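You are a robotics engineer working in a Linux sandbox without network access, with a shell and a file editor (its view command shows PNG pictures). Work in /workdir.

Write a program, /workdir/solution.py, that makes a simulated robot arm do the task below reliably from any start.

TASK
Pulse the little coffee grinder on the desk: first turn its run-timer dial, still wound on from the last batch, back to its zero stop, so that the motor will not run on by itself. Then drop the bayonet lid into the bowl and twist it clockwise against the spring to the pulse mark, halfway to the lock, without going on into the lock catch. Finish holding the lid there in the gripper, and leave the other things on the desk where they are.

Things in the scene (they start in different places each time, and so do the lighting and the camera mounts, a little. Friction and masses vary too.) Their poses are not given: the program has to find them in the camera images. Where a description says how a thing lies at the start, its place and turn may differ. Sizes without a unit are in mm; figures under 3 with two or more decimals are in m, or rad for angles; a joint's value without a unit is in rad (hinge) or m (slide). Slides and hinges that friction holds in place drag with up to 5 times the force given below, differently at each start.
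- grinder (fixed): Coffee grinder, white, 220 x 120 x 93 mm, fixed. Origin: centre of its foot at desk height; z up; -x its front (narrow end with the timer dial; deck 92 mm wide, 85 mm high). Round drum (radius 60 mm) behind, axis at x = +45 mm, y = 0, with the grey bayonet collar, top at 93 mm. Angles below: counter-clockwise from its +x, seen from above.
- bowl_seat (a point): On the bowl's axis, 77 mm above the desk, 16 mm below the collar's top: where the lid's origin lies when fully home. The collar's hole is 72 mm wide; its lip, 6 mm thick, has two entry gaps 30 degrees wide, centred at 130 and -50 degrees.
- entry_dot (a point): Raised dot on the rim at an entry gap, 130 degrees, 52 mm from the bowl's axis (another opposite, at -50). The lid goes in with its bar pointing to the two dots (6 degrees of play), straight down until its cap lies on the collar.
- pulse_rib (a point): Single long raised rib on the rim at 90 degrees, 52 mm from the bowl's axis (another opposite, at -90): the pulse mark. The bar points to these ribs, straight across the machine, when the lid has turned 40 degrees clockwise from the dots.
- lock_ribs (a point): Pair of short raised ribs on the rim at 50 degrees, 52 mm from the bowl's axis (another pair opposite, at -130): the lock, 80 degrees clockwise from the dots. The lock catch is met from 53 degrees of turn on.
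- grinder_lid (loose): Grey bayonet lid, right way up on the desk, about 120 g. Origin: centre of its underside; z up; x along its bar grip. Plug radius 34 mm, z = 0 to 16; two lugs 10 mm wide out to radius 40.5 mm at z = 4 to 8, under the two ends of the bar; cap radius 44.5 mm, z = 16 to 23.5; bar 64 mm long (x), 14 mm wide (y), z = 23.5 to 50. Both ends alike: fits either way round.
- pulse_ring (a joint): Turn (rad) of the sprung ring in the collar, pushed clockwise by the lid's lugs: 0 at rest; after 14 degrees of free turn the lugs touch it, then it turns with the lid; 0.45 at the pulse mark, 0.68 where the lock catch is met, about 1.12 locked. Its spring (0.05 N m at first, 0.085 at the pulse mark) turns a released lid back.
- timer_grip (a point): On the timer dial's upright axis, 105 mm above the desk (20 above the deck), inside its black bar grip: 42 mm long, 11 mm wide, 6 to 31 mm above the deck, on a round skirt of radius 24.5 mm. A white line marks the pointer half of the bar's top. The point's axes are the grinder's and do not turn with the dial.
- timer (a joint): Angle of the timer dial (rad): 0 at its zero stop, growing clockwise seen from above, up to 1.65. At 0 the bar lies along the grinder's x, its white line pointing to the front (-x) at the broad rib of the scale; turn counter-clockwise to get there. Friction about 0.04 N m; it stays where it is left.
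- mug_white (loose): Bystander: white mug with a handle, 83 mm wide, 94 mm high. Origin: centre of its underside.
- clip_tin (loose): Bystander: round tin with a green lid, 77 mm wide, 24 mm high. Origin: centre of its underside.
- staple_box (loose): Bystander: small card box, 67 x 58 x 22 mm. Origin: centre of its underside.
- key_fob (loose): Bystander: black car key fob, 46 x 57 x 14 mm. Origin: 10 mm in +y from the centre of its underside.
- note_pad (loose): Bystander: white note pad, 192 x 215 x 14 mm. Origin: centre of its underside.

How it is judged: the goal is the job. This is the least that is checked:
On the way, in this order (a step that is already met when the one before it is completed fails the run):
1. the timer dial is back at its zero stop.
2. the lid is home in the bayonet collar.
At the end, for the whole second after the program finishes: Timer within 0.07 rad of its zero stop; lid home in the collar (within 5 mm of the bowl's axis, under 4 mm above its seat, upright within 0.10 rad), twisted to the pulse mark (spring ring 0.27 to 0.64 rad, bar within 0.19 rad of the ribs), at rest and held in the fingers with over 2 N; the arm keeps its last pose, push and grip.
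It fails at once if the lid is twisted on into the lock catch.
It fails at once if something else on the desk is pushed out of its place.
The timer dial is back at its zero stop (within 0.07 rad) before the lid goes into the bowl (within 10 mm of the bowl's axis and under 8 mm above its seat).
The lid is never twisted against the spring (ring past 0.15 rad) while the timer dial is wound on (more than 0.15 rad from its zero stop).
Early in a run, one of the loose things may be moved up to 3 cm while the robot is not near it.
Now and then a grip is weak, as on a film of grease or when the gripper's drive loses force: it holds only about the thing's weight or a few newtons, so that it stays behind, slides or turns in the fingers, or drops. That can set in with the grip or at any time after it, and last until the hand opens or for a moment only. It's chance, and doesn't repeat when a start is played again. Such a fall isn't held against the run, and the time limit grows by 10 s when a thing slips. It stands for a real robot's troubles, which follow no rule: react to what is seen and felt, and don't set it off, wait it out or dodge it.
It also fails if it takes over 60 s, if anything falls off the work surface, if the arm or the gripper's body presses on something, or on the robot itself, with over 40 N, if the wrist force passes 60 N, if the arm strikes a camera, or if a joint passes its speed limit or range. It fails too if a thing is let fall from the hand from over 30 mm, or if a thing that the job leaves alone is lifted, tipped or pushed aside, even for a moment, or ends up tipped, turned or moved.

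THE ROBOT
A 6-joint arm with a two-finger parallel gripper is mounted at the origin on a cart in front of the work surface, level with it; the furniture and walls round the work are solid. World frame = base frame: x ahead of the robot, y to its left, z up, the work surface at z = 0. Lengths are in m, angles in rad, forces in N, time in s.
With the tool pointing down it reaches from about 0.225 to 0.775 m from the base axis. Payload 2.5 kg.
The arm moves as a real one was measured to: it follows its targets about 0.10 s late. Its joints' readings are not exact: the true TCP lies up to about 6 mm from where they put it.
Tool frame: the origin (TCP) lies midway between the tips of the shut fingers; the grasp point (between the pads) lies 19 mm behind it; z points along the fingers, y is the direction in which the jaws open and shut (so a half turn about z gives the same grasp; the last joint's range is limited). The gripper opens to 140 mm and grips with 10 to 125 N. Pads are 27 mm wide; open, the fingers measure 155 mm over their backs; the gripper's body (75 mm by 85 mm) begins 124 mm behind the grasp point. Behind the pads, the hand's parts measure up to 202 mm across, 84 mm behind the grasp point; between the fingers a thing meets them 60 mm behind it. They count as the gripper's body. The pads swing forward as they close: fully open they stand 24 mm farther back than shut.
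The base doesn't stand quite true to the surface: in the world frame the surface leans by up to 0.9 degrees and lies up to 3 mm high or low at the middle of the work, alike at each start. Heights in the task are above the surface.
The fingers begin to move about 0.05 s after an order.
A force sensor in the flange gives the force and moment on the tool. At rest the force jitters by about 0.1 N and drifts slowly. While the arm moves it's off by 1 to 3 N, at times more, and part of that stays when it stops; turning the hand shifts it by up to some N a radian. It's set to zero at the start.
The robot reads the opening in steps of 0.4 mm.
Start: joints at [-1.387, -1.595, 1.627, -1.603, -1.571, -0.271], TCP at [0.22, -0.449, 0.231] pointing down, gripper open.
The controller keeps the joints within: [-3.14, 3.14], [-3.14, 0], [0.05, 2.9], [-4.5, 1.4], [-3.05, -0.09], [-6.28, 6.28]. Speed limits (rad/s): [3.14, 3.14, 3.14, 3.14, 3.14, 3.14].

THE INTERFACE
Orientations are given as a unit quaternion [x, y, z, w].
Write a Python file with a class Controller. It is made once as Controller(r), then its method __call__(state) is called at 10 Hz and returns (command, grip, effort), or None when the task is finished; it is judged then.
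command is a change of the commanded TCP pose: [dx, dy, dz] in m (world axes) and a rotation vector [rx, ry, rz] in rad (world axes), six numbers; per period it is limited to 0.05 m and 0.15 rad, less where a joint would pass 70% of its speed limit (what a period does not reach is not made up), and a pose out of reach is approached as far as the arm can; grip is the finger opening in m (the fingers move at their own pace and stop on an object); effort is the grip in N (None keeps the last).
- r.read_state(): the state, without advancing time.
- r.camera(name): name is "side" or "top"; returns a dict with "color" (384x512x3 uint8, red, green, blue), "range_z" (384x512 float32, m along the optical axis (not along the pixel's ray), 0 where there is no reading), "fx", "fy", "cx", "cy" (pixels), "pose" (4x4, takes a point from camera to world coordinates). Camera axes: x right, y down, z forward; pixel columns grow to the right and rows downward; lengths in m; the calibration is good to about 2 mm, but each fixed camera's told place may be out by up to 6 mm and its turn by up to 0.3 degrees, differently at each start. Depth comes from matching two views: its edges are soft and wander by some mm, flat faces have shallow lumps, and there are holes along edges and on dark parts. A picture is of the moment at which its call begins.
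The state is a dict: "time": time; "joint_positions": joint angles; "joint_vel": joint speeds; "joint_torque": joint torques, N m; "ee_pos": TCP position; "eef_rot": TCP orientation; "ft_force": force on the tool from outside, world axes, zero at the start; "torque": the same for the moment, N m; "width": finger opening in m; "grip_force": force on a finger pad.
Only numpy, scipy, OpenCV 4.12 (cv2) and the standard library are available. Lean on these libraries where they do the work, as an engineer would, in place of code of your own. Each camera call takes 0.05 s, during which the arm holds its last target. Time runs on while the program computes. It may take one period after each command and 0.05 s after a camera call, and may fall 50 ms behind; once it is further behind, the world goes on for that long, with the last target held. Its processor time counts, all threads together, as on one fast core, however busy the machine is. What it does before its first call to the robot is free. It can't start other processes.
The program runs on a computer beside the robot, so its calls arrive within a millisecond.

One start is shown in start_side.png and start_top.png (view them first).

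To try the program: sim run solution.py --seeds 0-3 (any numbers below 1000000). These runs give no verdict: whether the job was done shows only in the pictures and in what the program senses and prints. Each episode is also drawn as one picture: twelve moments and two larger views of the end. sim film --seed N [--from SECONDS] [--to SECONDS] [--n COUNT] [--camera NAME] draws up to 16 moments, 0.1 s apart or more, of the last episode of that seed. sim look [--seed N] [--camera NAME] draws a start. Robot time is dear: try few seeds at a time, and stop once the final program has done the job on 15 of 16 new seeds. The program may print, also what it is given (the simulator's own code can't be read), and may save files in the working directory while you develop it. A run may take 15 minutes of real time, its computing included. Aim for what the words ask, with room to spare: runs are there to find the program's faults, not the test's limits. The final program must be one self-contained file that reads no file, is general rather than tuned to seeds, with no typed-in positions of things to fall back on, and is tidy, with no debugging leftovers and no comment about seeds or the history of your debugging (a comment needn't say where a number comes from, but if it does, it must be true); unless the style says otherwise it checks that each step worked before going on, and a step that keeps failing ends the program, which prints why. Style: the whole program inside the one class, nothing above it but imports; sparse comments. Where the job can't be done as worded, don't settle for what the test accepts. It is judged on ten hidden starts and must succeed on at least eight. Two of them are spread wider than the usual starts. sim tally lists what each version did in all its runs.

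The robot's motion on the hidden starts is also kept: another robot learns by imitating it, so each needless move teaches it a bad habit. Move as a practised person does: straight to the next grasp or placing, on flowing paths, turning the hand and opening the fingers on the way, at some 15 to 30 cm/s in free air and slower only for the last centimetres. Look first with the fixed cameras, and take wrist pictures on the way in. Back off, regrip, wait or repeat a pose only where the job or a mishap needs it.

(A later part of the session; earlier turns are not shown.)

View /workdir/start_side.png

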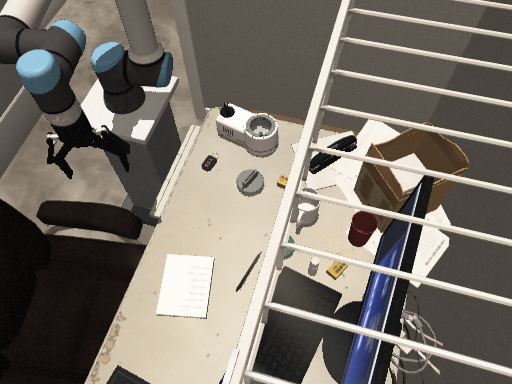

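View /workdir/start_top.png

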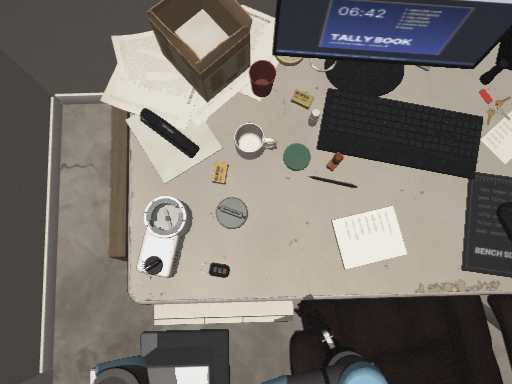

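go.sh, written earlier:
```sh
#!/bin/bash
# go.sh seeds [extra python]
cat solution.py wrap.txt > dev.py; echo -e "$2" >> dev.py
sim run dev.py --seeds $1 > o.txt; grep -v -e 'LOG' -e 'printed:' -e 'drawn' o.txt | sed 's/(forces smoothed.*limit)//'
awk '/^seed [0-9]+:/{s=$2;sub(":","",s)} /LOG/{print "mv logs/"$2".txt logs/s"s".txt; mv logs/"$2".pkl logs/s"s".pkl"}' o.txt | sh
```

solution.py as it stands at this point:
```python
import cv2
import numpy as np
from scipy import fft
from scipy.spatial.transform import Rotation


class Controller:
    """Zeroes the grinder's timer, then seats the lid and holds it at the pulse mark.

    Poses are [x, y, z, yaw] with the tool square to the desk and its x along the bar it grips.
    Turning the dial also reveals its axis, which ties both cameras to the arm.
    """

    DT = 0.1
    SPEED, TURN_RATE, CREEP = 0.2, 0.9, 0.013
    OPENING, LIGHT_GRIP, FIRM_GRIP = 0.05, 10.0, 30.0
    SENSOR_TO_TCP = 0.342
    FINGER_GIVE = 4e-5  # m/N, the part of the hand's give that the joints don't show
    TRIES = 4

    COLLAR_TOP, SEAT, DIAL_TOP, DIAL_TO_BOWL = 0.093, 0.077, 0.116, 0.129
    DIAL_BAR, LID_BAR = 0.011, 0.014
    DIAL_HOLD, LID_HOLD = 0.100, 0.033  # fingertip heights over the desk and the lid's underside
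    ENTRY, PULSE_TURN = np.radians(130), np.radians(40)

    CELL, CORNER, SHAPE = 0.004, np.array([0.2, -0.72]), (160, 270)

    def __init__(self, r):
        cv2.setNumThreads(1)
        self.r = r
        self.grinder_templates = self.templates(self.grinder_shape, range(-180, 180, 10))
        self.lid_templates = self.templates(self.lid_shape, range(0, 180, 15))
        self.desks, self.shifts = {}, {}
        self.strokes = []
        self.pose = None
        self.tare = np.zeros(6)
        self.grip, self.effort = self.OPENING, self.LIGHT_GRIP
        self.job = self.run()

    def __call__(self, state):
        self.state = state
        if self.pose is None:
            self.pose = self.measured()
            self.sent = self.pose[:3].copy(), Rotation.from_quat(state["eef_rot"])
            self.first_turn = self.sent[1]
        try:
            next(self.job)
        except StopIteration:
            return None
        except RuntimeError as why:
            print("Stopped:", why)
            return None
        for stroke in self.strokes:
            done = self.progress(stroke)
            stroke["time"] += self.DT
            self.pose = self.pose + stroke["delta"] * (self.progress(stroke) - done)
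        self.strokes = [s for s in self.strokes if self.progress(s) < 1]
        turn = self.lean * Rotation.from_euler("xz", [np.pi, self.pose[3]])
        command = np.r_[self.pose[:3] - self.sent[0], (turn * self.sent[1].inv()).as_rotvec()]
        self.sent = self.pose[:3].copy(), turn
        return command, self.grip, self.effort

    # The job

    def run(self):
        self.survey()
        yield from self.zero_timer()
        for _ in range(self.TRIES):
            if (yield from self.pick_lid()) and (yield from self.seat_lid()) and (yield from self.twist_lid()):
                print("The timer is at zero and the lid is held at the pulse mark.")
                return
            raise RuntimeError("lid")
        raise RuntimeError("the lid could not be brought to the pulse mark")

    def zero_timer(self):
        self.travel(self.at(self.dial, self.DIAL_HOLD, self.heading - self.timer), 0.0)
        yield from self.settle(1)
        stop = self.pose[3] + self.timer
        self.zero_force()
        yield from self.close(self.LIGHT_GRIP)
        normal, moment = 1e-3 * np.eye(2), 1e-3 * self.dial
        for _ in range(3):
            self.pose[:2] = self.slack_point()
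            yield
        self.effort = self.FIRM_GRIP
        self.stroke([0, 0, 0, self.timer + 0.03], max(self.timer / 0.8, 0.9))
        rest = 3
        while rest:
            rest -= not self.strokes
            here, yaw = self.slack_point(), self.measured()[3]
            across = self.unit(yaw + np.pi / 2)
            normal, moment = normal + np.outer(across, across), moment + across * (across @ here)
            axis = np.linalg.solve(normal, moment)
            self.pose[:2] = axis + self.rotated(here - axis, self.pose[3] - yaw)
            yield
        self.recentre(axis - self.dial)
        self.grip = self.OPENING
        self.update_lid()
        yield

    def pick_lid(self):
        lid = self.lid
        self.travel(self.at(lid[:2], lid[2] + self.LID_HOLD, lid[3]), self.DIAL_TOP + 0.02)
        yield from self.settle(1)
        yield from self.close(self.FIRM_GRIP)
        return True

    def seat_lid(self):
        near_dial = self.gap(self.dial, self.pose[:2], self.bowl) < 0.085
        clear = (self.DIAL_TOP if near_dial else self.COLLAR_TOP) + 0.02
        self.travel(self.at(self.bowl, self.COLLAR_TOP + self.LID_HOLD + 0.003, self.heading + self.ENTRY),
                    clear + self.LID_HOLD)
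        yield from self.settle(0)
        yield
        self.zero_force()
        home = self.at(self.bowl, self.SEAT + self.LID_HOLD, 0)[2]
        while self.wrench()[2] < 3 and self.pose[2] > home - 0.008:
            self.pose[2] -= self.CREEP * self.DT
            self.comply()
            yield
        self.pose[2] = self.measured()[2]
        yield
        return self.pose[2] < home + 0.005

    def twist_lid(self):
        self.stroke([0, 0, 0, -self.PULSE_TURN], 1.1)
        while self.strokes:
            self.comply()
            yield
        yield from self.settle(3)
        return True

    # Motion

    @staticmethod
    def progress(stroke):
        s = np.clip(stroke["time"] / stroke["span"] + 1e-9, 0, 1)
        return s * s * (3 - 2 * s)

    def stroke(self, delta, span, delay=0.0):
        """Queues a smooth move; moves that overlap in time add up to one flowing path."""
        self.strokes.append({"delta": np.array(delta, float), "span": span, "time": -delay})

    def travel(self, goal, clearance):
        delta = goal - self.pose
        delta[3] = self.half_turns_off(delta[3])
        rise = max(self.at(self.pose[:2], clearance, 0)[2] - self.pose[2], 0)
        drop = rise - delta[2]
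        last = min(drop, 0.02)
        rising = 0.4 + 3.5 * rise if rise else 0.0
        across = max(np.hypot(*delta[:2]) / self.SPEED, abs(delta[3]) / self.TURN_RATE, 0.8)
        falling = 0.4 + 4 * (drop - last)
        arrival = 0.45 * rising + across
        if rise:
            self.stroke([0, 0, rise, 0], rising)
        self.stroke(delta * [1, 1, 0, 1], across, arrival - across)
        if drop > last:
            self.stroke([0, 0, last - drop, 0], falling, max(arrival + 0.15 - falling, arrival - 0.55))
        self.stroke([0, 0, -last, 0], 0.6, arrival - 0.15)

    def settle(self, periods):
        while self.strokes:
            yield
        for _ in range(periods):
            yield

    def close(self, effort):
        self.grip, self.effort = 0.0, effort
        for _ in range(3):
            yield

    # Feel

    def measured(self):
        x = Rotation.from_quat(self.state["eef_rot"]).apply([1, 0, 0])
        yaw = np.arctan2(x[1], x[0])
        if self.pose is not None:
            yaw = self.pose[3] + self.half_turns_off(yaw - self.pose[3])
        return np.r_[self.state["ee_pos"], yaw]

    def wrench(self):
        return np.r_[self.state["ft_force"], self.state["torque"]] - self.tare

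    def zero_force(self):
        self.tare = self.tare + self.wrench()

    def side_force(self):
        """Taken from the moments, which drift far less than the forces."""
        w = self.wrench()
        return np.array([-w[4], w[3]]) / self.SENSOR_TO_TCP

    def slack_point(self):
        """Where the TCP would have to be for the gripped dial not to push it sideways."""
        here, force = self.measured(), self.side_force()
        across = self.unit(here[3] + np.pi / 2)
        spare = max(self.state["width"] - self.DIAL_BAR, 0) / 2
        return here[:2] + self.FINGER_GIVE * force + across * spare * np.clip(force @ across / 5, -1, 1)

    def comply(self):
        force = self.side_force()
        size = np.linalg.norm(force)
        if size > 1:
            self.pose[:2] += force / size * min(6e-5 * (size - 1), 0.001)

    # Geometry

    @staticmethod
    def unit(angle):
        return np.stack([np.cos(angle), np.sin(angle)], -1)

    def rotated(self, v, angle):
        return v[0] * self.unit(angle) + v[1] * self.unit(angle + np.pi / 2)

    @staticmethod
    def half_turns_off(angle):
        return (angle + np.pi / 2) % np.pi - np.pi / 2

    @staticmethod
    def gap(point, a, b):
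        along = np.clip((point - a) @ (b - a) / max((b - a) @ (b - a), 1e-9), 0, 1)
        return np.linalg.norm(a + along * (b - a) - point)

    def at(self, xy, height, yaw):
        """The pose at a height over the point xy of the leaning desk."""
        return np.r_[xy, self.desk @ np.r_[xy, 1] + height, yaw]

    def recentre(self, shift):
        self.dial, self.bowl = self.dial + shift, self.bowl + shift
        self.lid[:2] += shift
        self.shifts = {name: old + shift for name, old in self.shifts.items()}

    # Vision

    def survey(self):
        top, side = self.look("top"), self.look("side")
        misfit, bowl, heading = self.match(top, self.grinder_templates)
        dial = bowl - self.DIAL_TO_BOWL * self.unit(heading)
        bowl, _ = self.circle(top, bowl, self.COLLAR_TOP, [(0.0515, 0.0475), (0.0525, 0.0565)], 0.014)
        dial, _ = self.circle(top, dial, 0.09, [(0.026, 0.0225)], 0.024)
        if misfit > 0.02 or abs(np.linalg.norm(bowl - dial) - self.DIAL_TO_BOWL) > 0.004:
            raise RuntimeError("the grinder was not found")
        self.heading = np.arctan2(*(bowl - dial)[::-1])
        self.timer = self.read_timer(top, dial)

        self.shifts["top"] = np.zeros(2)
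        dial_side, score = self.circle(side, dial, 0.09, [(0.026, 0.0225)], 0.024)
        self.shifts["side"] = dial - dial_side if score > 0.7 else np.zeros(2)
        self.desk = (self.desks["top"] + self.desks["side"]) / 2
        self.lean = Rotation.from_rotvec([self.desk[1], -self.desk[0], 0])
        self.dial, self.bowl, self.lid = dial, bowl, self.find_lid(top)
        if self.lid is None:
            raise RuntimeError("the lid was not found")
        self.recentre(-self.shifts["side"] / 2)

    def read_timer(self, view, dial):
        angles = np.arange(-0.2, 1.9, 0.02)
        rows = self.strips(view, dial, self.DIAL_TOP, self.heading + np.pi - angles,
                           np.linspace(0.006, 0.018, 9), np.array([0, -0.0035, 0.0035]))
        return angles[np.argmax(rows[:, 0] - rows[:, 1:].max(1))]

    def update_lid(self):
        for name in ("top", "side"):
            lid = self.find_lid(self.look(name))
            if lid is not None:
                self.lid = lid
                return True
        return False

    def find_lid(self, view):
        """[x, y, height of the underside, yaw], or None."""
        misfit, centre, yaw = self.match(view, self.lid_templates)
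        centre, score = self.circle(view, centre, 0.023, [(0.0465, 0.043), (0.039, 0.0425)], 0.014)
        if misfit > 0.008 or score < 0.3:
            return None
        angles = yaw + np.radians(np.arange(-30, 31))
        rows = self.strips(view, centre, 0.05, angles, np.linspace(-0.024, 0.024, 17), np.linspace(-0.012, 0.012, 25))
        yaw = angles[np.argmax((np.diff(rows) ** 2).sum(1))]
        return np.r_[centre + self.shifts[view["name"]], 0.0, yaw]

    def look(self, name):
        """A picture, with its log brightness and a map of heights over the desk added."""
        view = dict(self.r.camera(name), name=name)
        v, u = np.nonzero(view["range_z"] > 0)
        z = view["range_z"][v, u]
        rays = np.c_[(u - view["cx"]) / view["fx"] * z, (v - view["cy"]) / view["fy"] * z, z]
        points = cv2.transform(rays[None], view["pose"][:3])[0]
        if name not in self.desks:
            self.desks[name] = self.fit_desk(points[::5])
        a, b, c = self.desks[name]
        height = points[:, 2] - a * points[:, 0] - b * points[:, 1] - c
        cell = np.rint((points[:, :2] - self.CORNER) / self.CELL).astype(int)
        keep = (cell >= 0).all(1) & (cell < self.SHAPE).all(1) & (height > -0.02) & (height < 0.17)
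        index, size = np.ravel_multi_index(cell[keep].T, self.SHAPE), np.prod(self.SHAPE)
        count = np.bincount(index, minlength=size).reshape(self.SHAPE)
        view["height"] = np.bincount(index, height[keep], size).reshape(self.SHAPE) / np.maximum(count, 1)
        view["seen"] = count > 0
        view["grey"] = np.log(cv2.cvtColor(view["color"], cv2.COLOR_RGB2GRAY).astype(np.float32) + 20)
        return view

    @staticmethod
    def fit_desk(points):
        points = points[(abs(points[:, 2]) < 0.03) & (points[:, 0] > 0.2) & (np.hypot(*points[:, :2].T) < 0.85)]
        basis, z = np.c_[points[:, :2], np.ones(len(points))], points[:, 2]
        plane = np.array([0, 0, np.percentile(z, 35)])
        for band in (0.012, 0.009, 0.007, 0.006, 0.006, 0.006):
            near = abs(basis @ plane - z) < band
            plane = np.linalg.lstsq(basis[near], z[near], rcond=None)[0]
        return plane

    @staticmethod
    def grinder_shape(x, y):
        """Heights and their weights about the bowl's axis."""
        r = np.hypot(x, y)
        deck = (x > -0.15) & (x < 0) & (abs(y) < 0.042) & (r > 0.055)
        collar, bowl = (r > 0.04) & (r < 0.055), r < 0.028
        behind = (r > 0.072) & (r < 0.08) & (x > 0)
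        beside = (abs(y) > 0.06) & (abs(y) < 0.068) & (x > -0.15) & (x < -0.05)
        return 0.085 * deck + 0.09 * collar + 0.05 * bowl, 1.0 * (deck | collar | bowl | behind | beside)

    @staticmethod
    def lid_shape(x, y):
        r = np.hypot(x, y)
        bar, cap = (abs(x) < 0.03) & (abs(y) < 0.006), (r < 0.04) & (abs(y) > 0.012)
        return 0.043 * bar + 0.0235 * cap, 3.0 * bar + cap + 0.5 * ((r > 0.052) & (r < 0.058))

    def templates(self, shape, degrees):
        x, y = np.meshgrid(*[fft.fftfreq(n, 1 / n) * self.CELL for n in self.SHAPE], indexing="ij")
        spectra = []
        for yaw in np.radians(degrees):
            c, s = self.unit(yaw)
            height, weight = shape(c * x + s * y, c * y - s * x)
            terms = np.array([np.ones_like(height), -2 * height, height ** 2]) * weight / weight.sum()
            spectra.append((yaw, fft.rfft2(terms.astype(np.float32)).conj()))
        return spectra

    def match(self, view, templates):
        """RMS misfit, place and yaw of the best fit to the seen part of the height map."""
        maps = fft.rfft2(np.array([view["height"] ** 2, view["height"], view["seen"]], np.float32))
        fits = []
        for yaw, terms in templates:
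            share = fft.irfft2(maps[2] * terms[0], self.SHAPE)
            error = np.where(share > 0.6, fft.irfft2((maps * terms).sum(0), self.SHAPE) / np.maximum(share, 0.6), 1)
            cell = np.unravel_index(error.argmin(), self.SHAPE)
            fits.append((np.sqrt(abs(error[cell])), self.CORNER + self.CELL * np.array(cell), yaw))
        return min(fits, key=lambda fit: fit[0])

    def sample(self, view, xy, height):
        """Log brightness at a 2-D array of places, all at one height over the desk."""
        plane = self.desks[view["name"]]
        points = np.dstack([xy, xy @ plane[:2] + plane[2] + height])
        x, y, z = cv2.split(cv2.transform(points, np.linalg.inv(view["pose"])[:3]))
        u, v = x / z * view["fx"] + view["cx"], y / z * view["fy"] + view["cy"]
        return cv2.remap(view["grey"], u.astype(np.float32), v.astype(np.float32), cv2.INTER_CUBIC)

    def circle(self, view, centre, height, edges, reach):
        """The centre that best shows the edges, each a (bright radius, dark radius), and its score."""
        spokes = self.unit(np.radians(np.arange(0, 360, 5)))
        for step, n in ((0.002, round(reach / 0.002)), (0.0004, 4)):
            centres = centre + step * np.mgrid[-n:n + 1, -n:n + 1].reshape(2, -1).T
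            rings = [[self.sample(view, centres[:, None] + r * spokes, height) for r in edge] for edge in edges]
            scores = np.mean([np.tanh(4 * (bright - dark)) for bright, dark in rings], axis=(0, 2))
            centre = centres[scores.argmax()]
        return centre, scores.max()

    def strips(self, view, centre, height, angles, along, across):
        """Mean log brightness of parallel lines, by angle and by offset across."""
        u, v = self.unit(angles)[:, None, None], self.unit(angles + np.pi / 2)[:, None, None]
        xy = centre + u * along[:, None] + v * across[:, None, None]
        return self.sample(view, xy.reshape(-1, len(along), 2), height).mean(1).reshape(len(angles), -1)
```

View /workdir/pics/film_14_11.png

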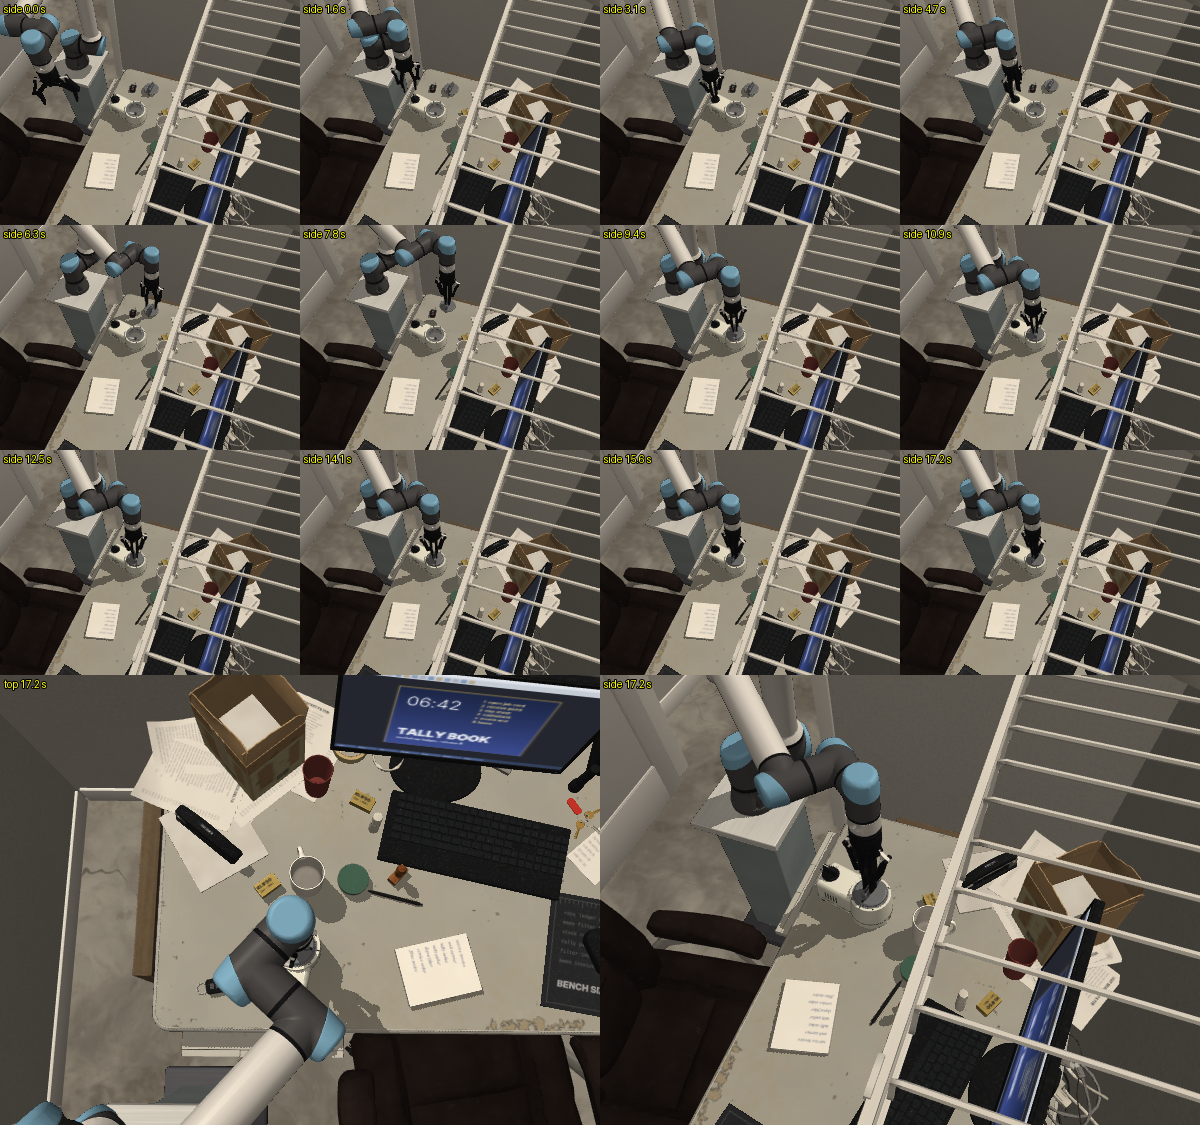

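```bash
cd /workdir; sed -i 's/0.2, 0.9, 0.013/0.2, 0.8, 0.013/' solution.py; ./go.sh 0-7 "Controller.PROBE=True"; for i in 0 1 2 3 4 5 6 7; do echo s$i; grep zero_timer logs/s$i.txt | tail -6 | cut -c1-6,35-; done
```

```text
seed 0: ran (18.76 s, 0.21 s of it while the program computed)
  peaks : {'wrist_N': 24.08, 'joint_speed': 0.44}
    t 0.0 lid top [ 531.6 -223.6    0.    66. ]
    shift [-2.2 -0.8] dial [424.6 -44.3] bowl [549. -82.] heading -0.294 timer 1.34 home z 117.8
    shift [-3.9  3.4] dial [420.6 -40.8] bowl [545.1 -78.6] heading -0.294 timer 1.34 home z 117.9
    t 5.7 lid top [ 528.3 -237.8    0.    66. ]
    t 12.6 seated at [ 0.5 -0.4 -0.4]
    PROBE [-0.   1.2  4.3  2. ] hole off along -2.2 across -0.4
    The timer is at zero and the lid is held at the pulse mark.
seed 1: ran (16.49 s, 0.14 s of it while the program computed)
  peaks : {'wrist_N': 11.72, 'joint_speed': 0.37}
    t 0.0 lid top [532.  -46.4   0.  169. ]
    shift [ 3.2 -6. ] dial [ 463.6 -282.1] bowl [ 589.2 -247.6] heading 0.268 timer 0.64 home z 109.3
    shift [-0.1  1.7] dial [ 463.5 -280.5] bowl [ 589.1 -245.9] heading 0.268 timer 0.64 home z 109.3
    t 4.1 lid top [557.9 -60.7   0.  -11. ]
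    t 10.2 seated at [ 0.3 -0.2 -0.3]
    PROBE [1.6 1.3 2.2 2.7] hole off along -0.3 across -0.7
    The timer is at zero and the lid is held at the pulse mark.
seed 2: ran (13.59 s, 0.34 s of it while the program computed)
  peaks : {'wrist_N': 26.91, 'joint_speed': 0.48}
    t 0.0 lid top [ 562. -348.    0.   26.]
    shift [-1.4  3.6] dial [436.8 -11.6] bowl [562.6 -43.2] heading -0.246 timer 1.14 home z 113.1
    shift [-6.2 -2.1] dial [430.6 -13.7] bowl [556.4 -45.3] heading -0.246 timer 1.14 home z 113.0
    t 5.8 lid top [ 566.8 -342.9    0.    25. ]
    Stopped: lid
seed 3: ran (16.31 s, 0.16 s of it while the program computed)
  peaks : {'wrist_N': 18.87, 'joint_speed': 0.54}
    t 0.0 lid top [ 535.2 -140.4    0.   140. ]
    shift [1.8 0.6] dial [ 458.8 -309.8] bowl [ 587.8 -303. ] heading 0.053 timer 0.76 home z 110.3
    shift [-3.   7.4] dial [ 455.8 -302.4] bowl [ 584.8 -295.6] heading 0.053 timer 0.76 home z 110.3
    t 4.1 lid top [ 554.8 -140.8    0.   140. ]
    t 10.0 seated at [ 0.4 -0.3 -1.2]
    PROBE [3.6 1.8 0.6 1.5] hole off along 1.5 across 0.2
    The timer is at zero and the lid is held at the pulse mark.
seed 4: ran (12.25 s)
  peaks : {'wrist_N': 20.92, 'joint_speed': 0.38}
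    t 0.0 lid top [ 619.2 -348.     0.   130. ]
    shift [ 0.8 -2. ] dial [470.6 -52.4] bowl [595.6 -84. ] heading -0.248 timer 1.12 home z 114.3
    shift [1.4 5.6] dial [471.9 -46.8] bowl [597.  -78.4] heading -0.248 timer 1.12 home z 114.3
    t 5.3 lid top [ 639.  -352.8    0.   130. ]
    Stopped: lid
seed 5: ran (12.95 s)
  peaks : {'wrist_N': 8.63, 'joint_speed': 0.38}
    t 0.0 lid top [464.8  -3.2   0.    2. ]
    shift [-1.8 -0.2] dial [ 430. -399.] bowl [ 557.8 -416.2] heading -0.134 timer 1.30 home z 102.9
    shift [1.1 2.8] dial [ 431.  -396.2] bowl [ 558.9 -413.4] heading -0.134 timer 1.30 home z 103.0
    t 4.4 lid top [438.1  11.    0.    2. ]
    Stopped: lid
seed 6: ran (18.45 s)
  peaks : {'wrist_N': 16.47, 'joint_speed': 0.47}
    t 0.0 lid top [ 505.6 -378.8    0.    71. ]
    shift [3.8 3.6] dial [431.2 -64. ] bowl [560.6 -73.6] heading -0.074 timer 0.82 home z 117.3
    shift [-5.2  2.8] dial [426.  -61.2] bowl [555.4 -70.8] heading -0.074 timer 0.82 home z 117.3
    t 4.9 lid top [ 527.8 -375.2    0.    71. ]
    t 12.1 seated at [ 0.5 -0.2 -0.1]
    PROBE [2.7 2.  1.5 2. ] hole off along 0.6 across 0.0
    The timer is at zero and the lid is held at the pulse mark.
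seed 7: ran (17.25 s)
  peaks : {'wrist_N': 10.72, 'joint_speed': 0.46}
    t 0.0 lid top [ 584.4 -118.4    0.    62. ]
    shift [-1.8 -0.4] dial [ 372. -214.] bowl [ 500.6 -234.8] heading -0.160 timer 1.02 home z 111.4
    shift [-0.5  3.8] dial [ 371.4 -210.2] bowl [ 500.1 -231. ] heading -0.160 timer 1.02 home z 111.4
    t 4.3 lid top [ 568.5 -122.2    0.    62. ]
    t 10.9 seated at [ 0.2 -0.2  0.7]
    PROBE [3.  2.6 0.9 1. ] hole off along 1.1 across 0.8
    The timer is at zero and the lid is held at the pulse mark.
8 run
s0
 5.24  cmd [423.6 -41.7 108.2] -0.272 p [423.5 -42.  108.3] -0.360 F [-9.9  1.1  0.4] T [ 0.523  0.158 -0.009] w 8.7 g 35.9
 5.34  cmd [423.6 -41.6 108.2] -0.264 p [423.6 -41.8 108.2] -0.307 F [-10.8   1.    0.5] T [0.396 0.252 0.012] w 8.7 g 35.9
 5.44  cmd [423.6 -41.6 108.2] -0.264 p [423.6 -41.7 108.3] -0.276 F [-11.3   0.1   0.7] T [0.209 0.312 0.005] w 8.7 g 35.9
 5.54  cmd [423.6 -41.6 108.2] -0.264 p [423.6 -41.6 108.2] -0.267 F [-11.2  -0.4   0.2] T [ 0.118  0.361 -0.081] w 8.7 g 35.9
 5.64  cmd [423.6 -41.6 108.2] -0.264 p [423.6 -41.6 108.2] -0.265 F [-11.4  -0.2   0.3] T [ 0.088  0.37  -0.134] w 8.7 g 35.9
 5.74  cmd [423.6 -41.6 108.2] -0.264 p [423.6 -41.6 108.3] -0.265 F [-11.1  -0.3   0.3] T [ 0.071  0.381 -0.117] w 8.7 g 35.9
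s1
 3.59  cmd [ 464.  -280.4   98.2] 0.275 p [ 464.  -280.4   98.4] 0.131 F [-1.4  3.6  1.9] T [ 0.408  0.233 -0.034] w 9.1 g 36.2
 3.69  cmd [ 464.  -280.3   98.2] 0.298 p [ 464.  -280.4   98.4] 0.215 F [-2.   3.5  2.2] T [ 0.392  0.26  -0.025] w 9.1 g 36.2
 3.79  cmd [ 464.  -280.3   98.2] 0.298 p [ 464.  -280.3   98.4] 0.270 F [-1.6  4.4  2.6] T [ 0.392  0.282 -0.029] w 9.1 g 36.2
 3.89  cmd [ 464.  -280.3   98.2] 0.298 p [ 464.  -280.3   98.4] 0.293 F [-1.9  3.9  2.8] T [ 0.331  0.228 -0.102] w 9.1 g 36.2
 3.99  cmd [ 464.  -280.3   98.2] 0.298 p [ 464.1 -280.3   98.4] 0.297 F [-1.9  4.   2.8] T [ 0.316  0.211 -0.197] w 9.1 g 36.2
 4.09  cmd [ 464.  -280.3   98.2] 0.298 p [ 464.  -280.4   98.4] 0.298 F [-2.   4.4  2.8] T [ 0.333  0.262 -0.221] w 9.1 g 36.2
s2
 5.28  cmd [429.3 -13.4 102.3] -0.217 p [429.4 -13.3 102.6] -0.293 F [-1.5  2.3  5.7] T [ 0.213  0.908 -0.162] w 9.1 g 36.2
 5.38  cmd [429.3 -13.4 102.3] -0.216 p [429.4 -13.4 102.6] -0.244 F [-1.9  3.   5.3] T [ 0.247  0.831 -0.145] w 9.1 g 36.1
 5.47  cmd [429.3 -13.4 102.3] -0.216 p [429.4 -13.4 102.6] -0.222 F [-1.3  2.5  5.3] T [ 0.304  0.765 -0.204] w 9.1 g 36.1
 5.58  cmd [429.3 -13.4 102.3] -0.216 p [429.4 -13.4 102.6] -0.217 F [-1.5  2.8  5.4] T [ 0.359  0.76  -0.328] w 9.1 g 36.2
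 5.67  cmd [429.3 -13.4 102.3] -0.216 p [429.4 -13.4 102.6] -0.217 F [-1.5  2.8  5.4] T [ 0.341  0.741 -0.366] w 9.1 g 36.2
 5.78  cmd [429.3 -13.4 102.3] -0.216 p [429.4 -13.4 102.6] -0.216 F [-1.4  2.7  5.3] T [ 0.35   0.744 -0.355] w 9.1 g 36.2
s3
 3.61  cmd [ 463.1 -302.2   99.6] 0.076 p [ 463.2 -302.9   99.9] -0.048 F [-2.9  5.1  6.4] T [ 1.934  0.401 -0.065] w 8.7 g 36.4
 3.71  cmd [ 463.1 -301.8   99.6] 0.083 p [ 463.2 -302.3   99.9] 0.028 F [-3.1  4.1  6.1] T [ 1.554  0.526 -0.069] w 8.7 g 36.3
 3.81  cmd [ 463.2 -301.7   99.6] 0.083 p [ 463.2 -301.9   99.9] 0.069 F [-2.7  2.5  5.1] T [ 0.974  0.476 -0.057] w 8.7 g 36.2
 3.91  cmd [ 463.2 -301.8   99.6] 0.083 p [ 463.2 -301.8   99.9] 0.080 F [-2.8  1.   4. ] T [ 0.496  0.374 -0.318] w 9.1 g 36.2
 4.01  cmd [ 463.2 -301.8   99.6] 0.083 p [ 463.2 -301.8   99.9] 0.082 F [-2.7  0.6  4.3] T [ 0.456  0.385 -0.359] w 9.1 g 36.3
 4.11  cmd [ 463.2 -301.8   99.6] 0.083 p [ 463.2 -301.8   99.9] 0.082 F [-2.8  0.9  4.3] T [ 0.507  0.412 -0.36 ] w 9.1 g 36.3
s4
 4.80  cmd [477.4 -48.4 104.3] -0.234 p [477.3 -48.9 104.7] -0.349 F [ 2.4 -0.3  6.8] T [ 1.089  0.234 -0.136] w 8.7 g 36.2
 4.90  cmd [477.5 -48.1 104.3] -0.218 p [477.5 -48.5 104.7] -0.281 F [ 2.4 -0.1  6.4] T [ 0.938  0.437 -0.13 ] w 8.7 g 36.2
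 5.00  cmd [477.5 -48.  104.3] -0.218 p [477.6 -48.2 104.7] -0.238 F [ 1.5 -0.8  6.6] T [ 0.666  0.605 -0.126] w 8.7 g 36.2
 5.10  cmd [477.5 -48.  104.3] -0.218 p [477.6 -48.1 104.7] -0.221 F [ 1.3 -1.4  6.4] T [ 0.403  0.678 -0.312] w 8.7 g 36.3
 5.20  cmd [477.6 -48.  104.3] -0.218 p [477.6 -48.1 104.7] -0.218 F [ 1.1 -1.9  6.5] T [ 0.322  0.733 -0.389] w 8.7 g 36.3
 5.30  cmd [477.6 -48.  104.3] -0.218 p [477.6 -48.1 104.7] -0.218 F [ 1.1 -1.8  6.5] T [ 0.331  0.741 -0.414] w 8.7 g 36.3
s5
 3.90  cmd [ 433.4 -396.5   92.2] -0.105 p [ 433.4 -396.6   92.4] -0.172 F [-3.7 -0.1  3.2] T [0.595 0.465 0.085] w 9.1 g 36.7
 4.00  cmd [ 433.4 -396.4   92.2] -0.104 p [ 433.4 -396.5   92.4] -0.129 F [-3.3 -1.   3.7] T [0.465 0.467 0.097] w 9.1 g 36.7
 4.10  cmd [ 433.4 -396.4   92.2] -0.104 p [ 433.4 -396.5   92.4] -0.109 F [-3.8 -1.4  3.9] T [0.376 0.452 0.104] w 9.1 g 36.6
 4.20  cmd [ 433.4 -396.4   92.2] -0.104 p [ 433.4 -396.4   92.4] -0.105 F [-3.8 -1.8  3.5] T [0.299 0.466 0.004] w 9.1 g 36.6
 4.30  cmd [ 433.4 -396.4   92.2] -0.104 p [ 433.4 -396.4   92.4] -0.104 F [-3.9 -1.8  3.5] T [ 0.29   0.447 -0.009] w 9.1 g 36.6
 4.40  cmd [ 433.4 -396.4   92.2] -0.104 p [ 433.4 -396.4   92.4] -0.104 F [-3.6 -1.8  3.6] T [ 0.281  0.453 -0.013] w 9.1 g 36.6
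s6
 4.40  cmd [431.4 -61.6 106.8] -0.046 p [431.4 -62.2 107. ] -0.146 F [-4.3  3.4  4.7] T [ 1.28   0.406 -0.23 ] w 8.7 g 35.9
 4.50  cmd [431.4 -61.5 106.8] -0.044 p [431.5 -61.8 107. ] -0.082 F [-5.1  1.   4.7] T [ 0.929  0.558 -0.227] w 8.7 g 35.9
 4.60  cmd [431.4 -61.4 106.8] -0.044 p [431.5 -61.5 107. ] -0.052 F [-5.9 -0.3  4.8] T [ 0.515  0.642 -0.424] w 8.7 g 35.9
 4.70  cmd [431.4 -61.4 106.8] -0.044 p [431.5 -61.5 107. ] -0.046 F [-5.9 -0.5  4.2] T [ 0.309  0.65  -0.59 ] w 8.7 g 35.9
 4.80  cmd [431.4 -61.4 106.8] -0.044 p [431.5 -61.5 107. ] -0.045 F [-5.7 -0.8  4.3] T [ 0.293  0.638 -0.607] w 8.7 g 36.0
 4.90  cmd [431.4 -61.4 106.8] -0.044 p [431.5 -61.5 107. ] -0.045 F [-5.8 -0.5  4.2] T [ 0.3    0.641 -0.625] w 8.7 g 36.0
s7
 3.80  cmd [ 375.1 -210.9  100.5] -0.141 p [ 375.1 -211.3  100.7] -0.252 F [-2.9  4.4  5.8] T [ 1.202  0.375 -0.108] w 9.1 g 36.6
 3.90  cmd [ 375.2 -210.8  100.5] -0.130 p [ 375.2 -211.   100.7] -0.185 F [-4.1  3.8  6.6] T [ 1.072  0.468 -0.108] w 9.1 g 36.6
 4.00  cmd [ 375.2 -210.7  100.5] -0.130 p [ 375.2 -210.9  100.7] -0.146 F [-3.5  3.4  5.6] T [ 0.844  0.54  -0.097] w 9.1 g 36.5
 4.10  cmd [ 375.2 -210.7  100.5] -0.130 p [ 375.3 -210.8  100.7] -0.133 F [-4.   2.7  5.1] T [ 0.61   0.507 -0.363] w 9.1 g 36.6
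 4.20  cmd [ 375.2 -210.7  100.5] -0.130 p [ 375.3 -210.8  100.7] -0.131 F [-3.9  2.5  5.4] T [ 0.604  0.523 -0.439] w 9.1 g 36.6
 4.30  cmd [ 375.2 -210.7  100.5] -0.130 p [ 375.3 -210.8  100.7] -0.131 F [-4.3  2.7  5.2] T [ 0.628  0.56  -0.447] w 9.1 g 36.7
```

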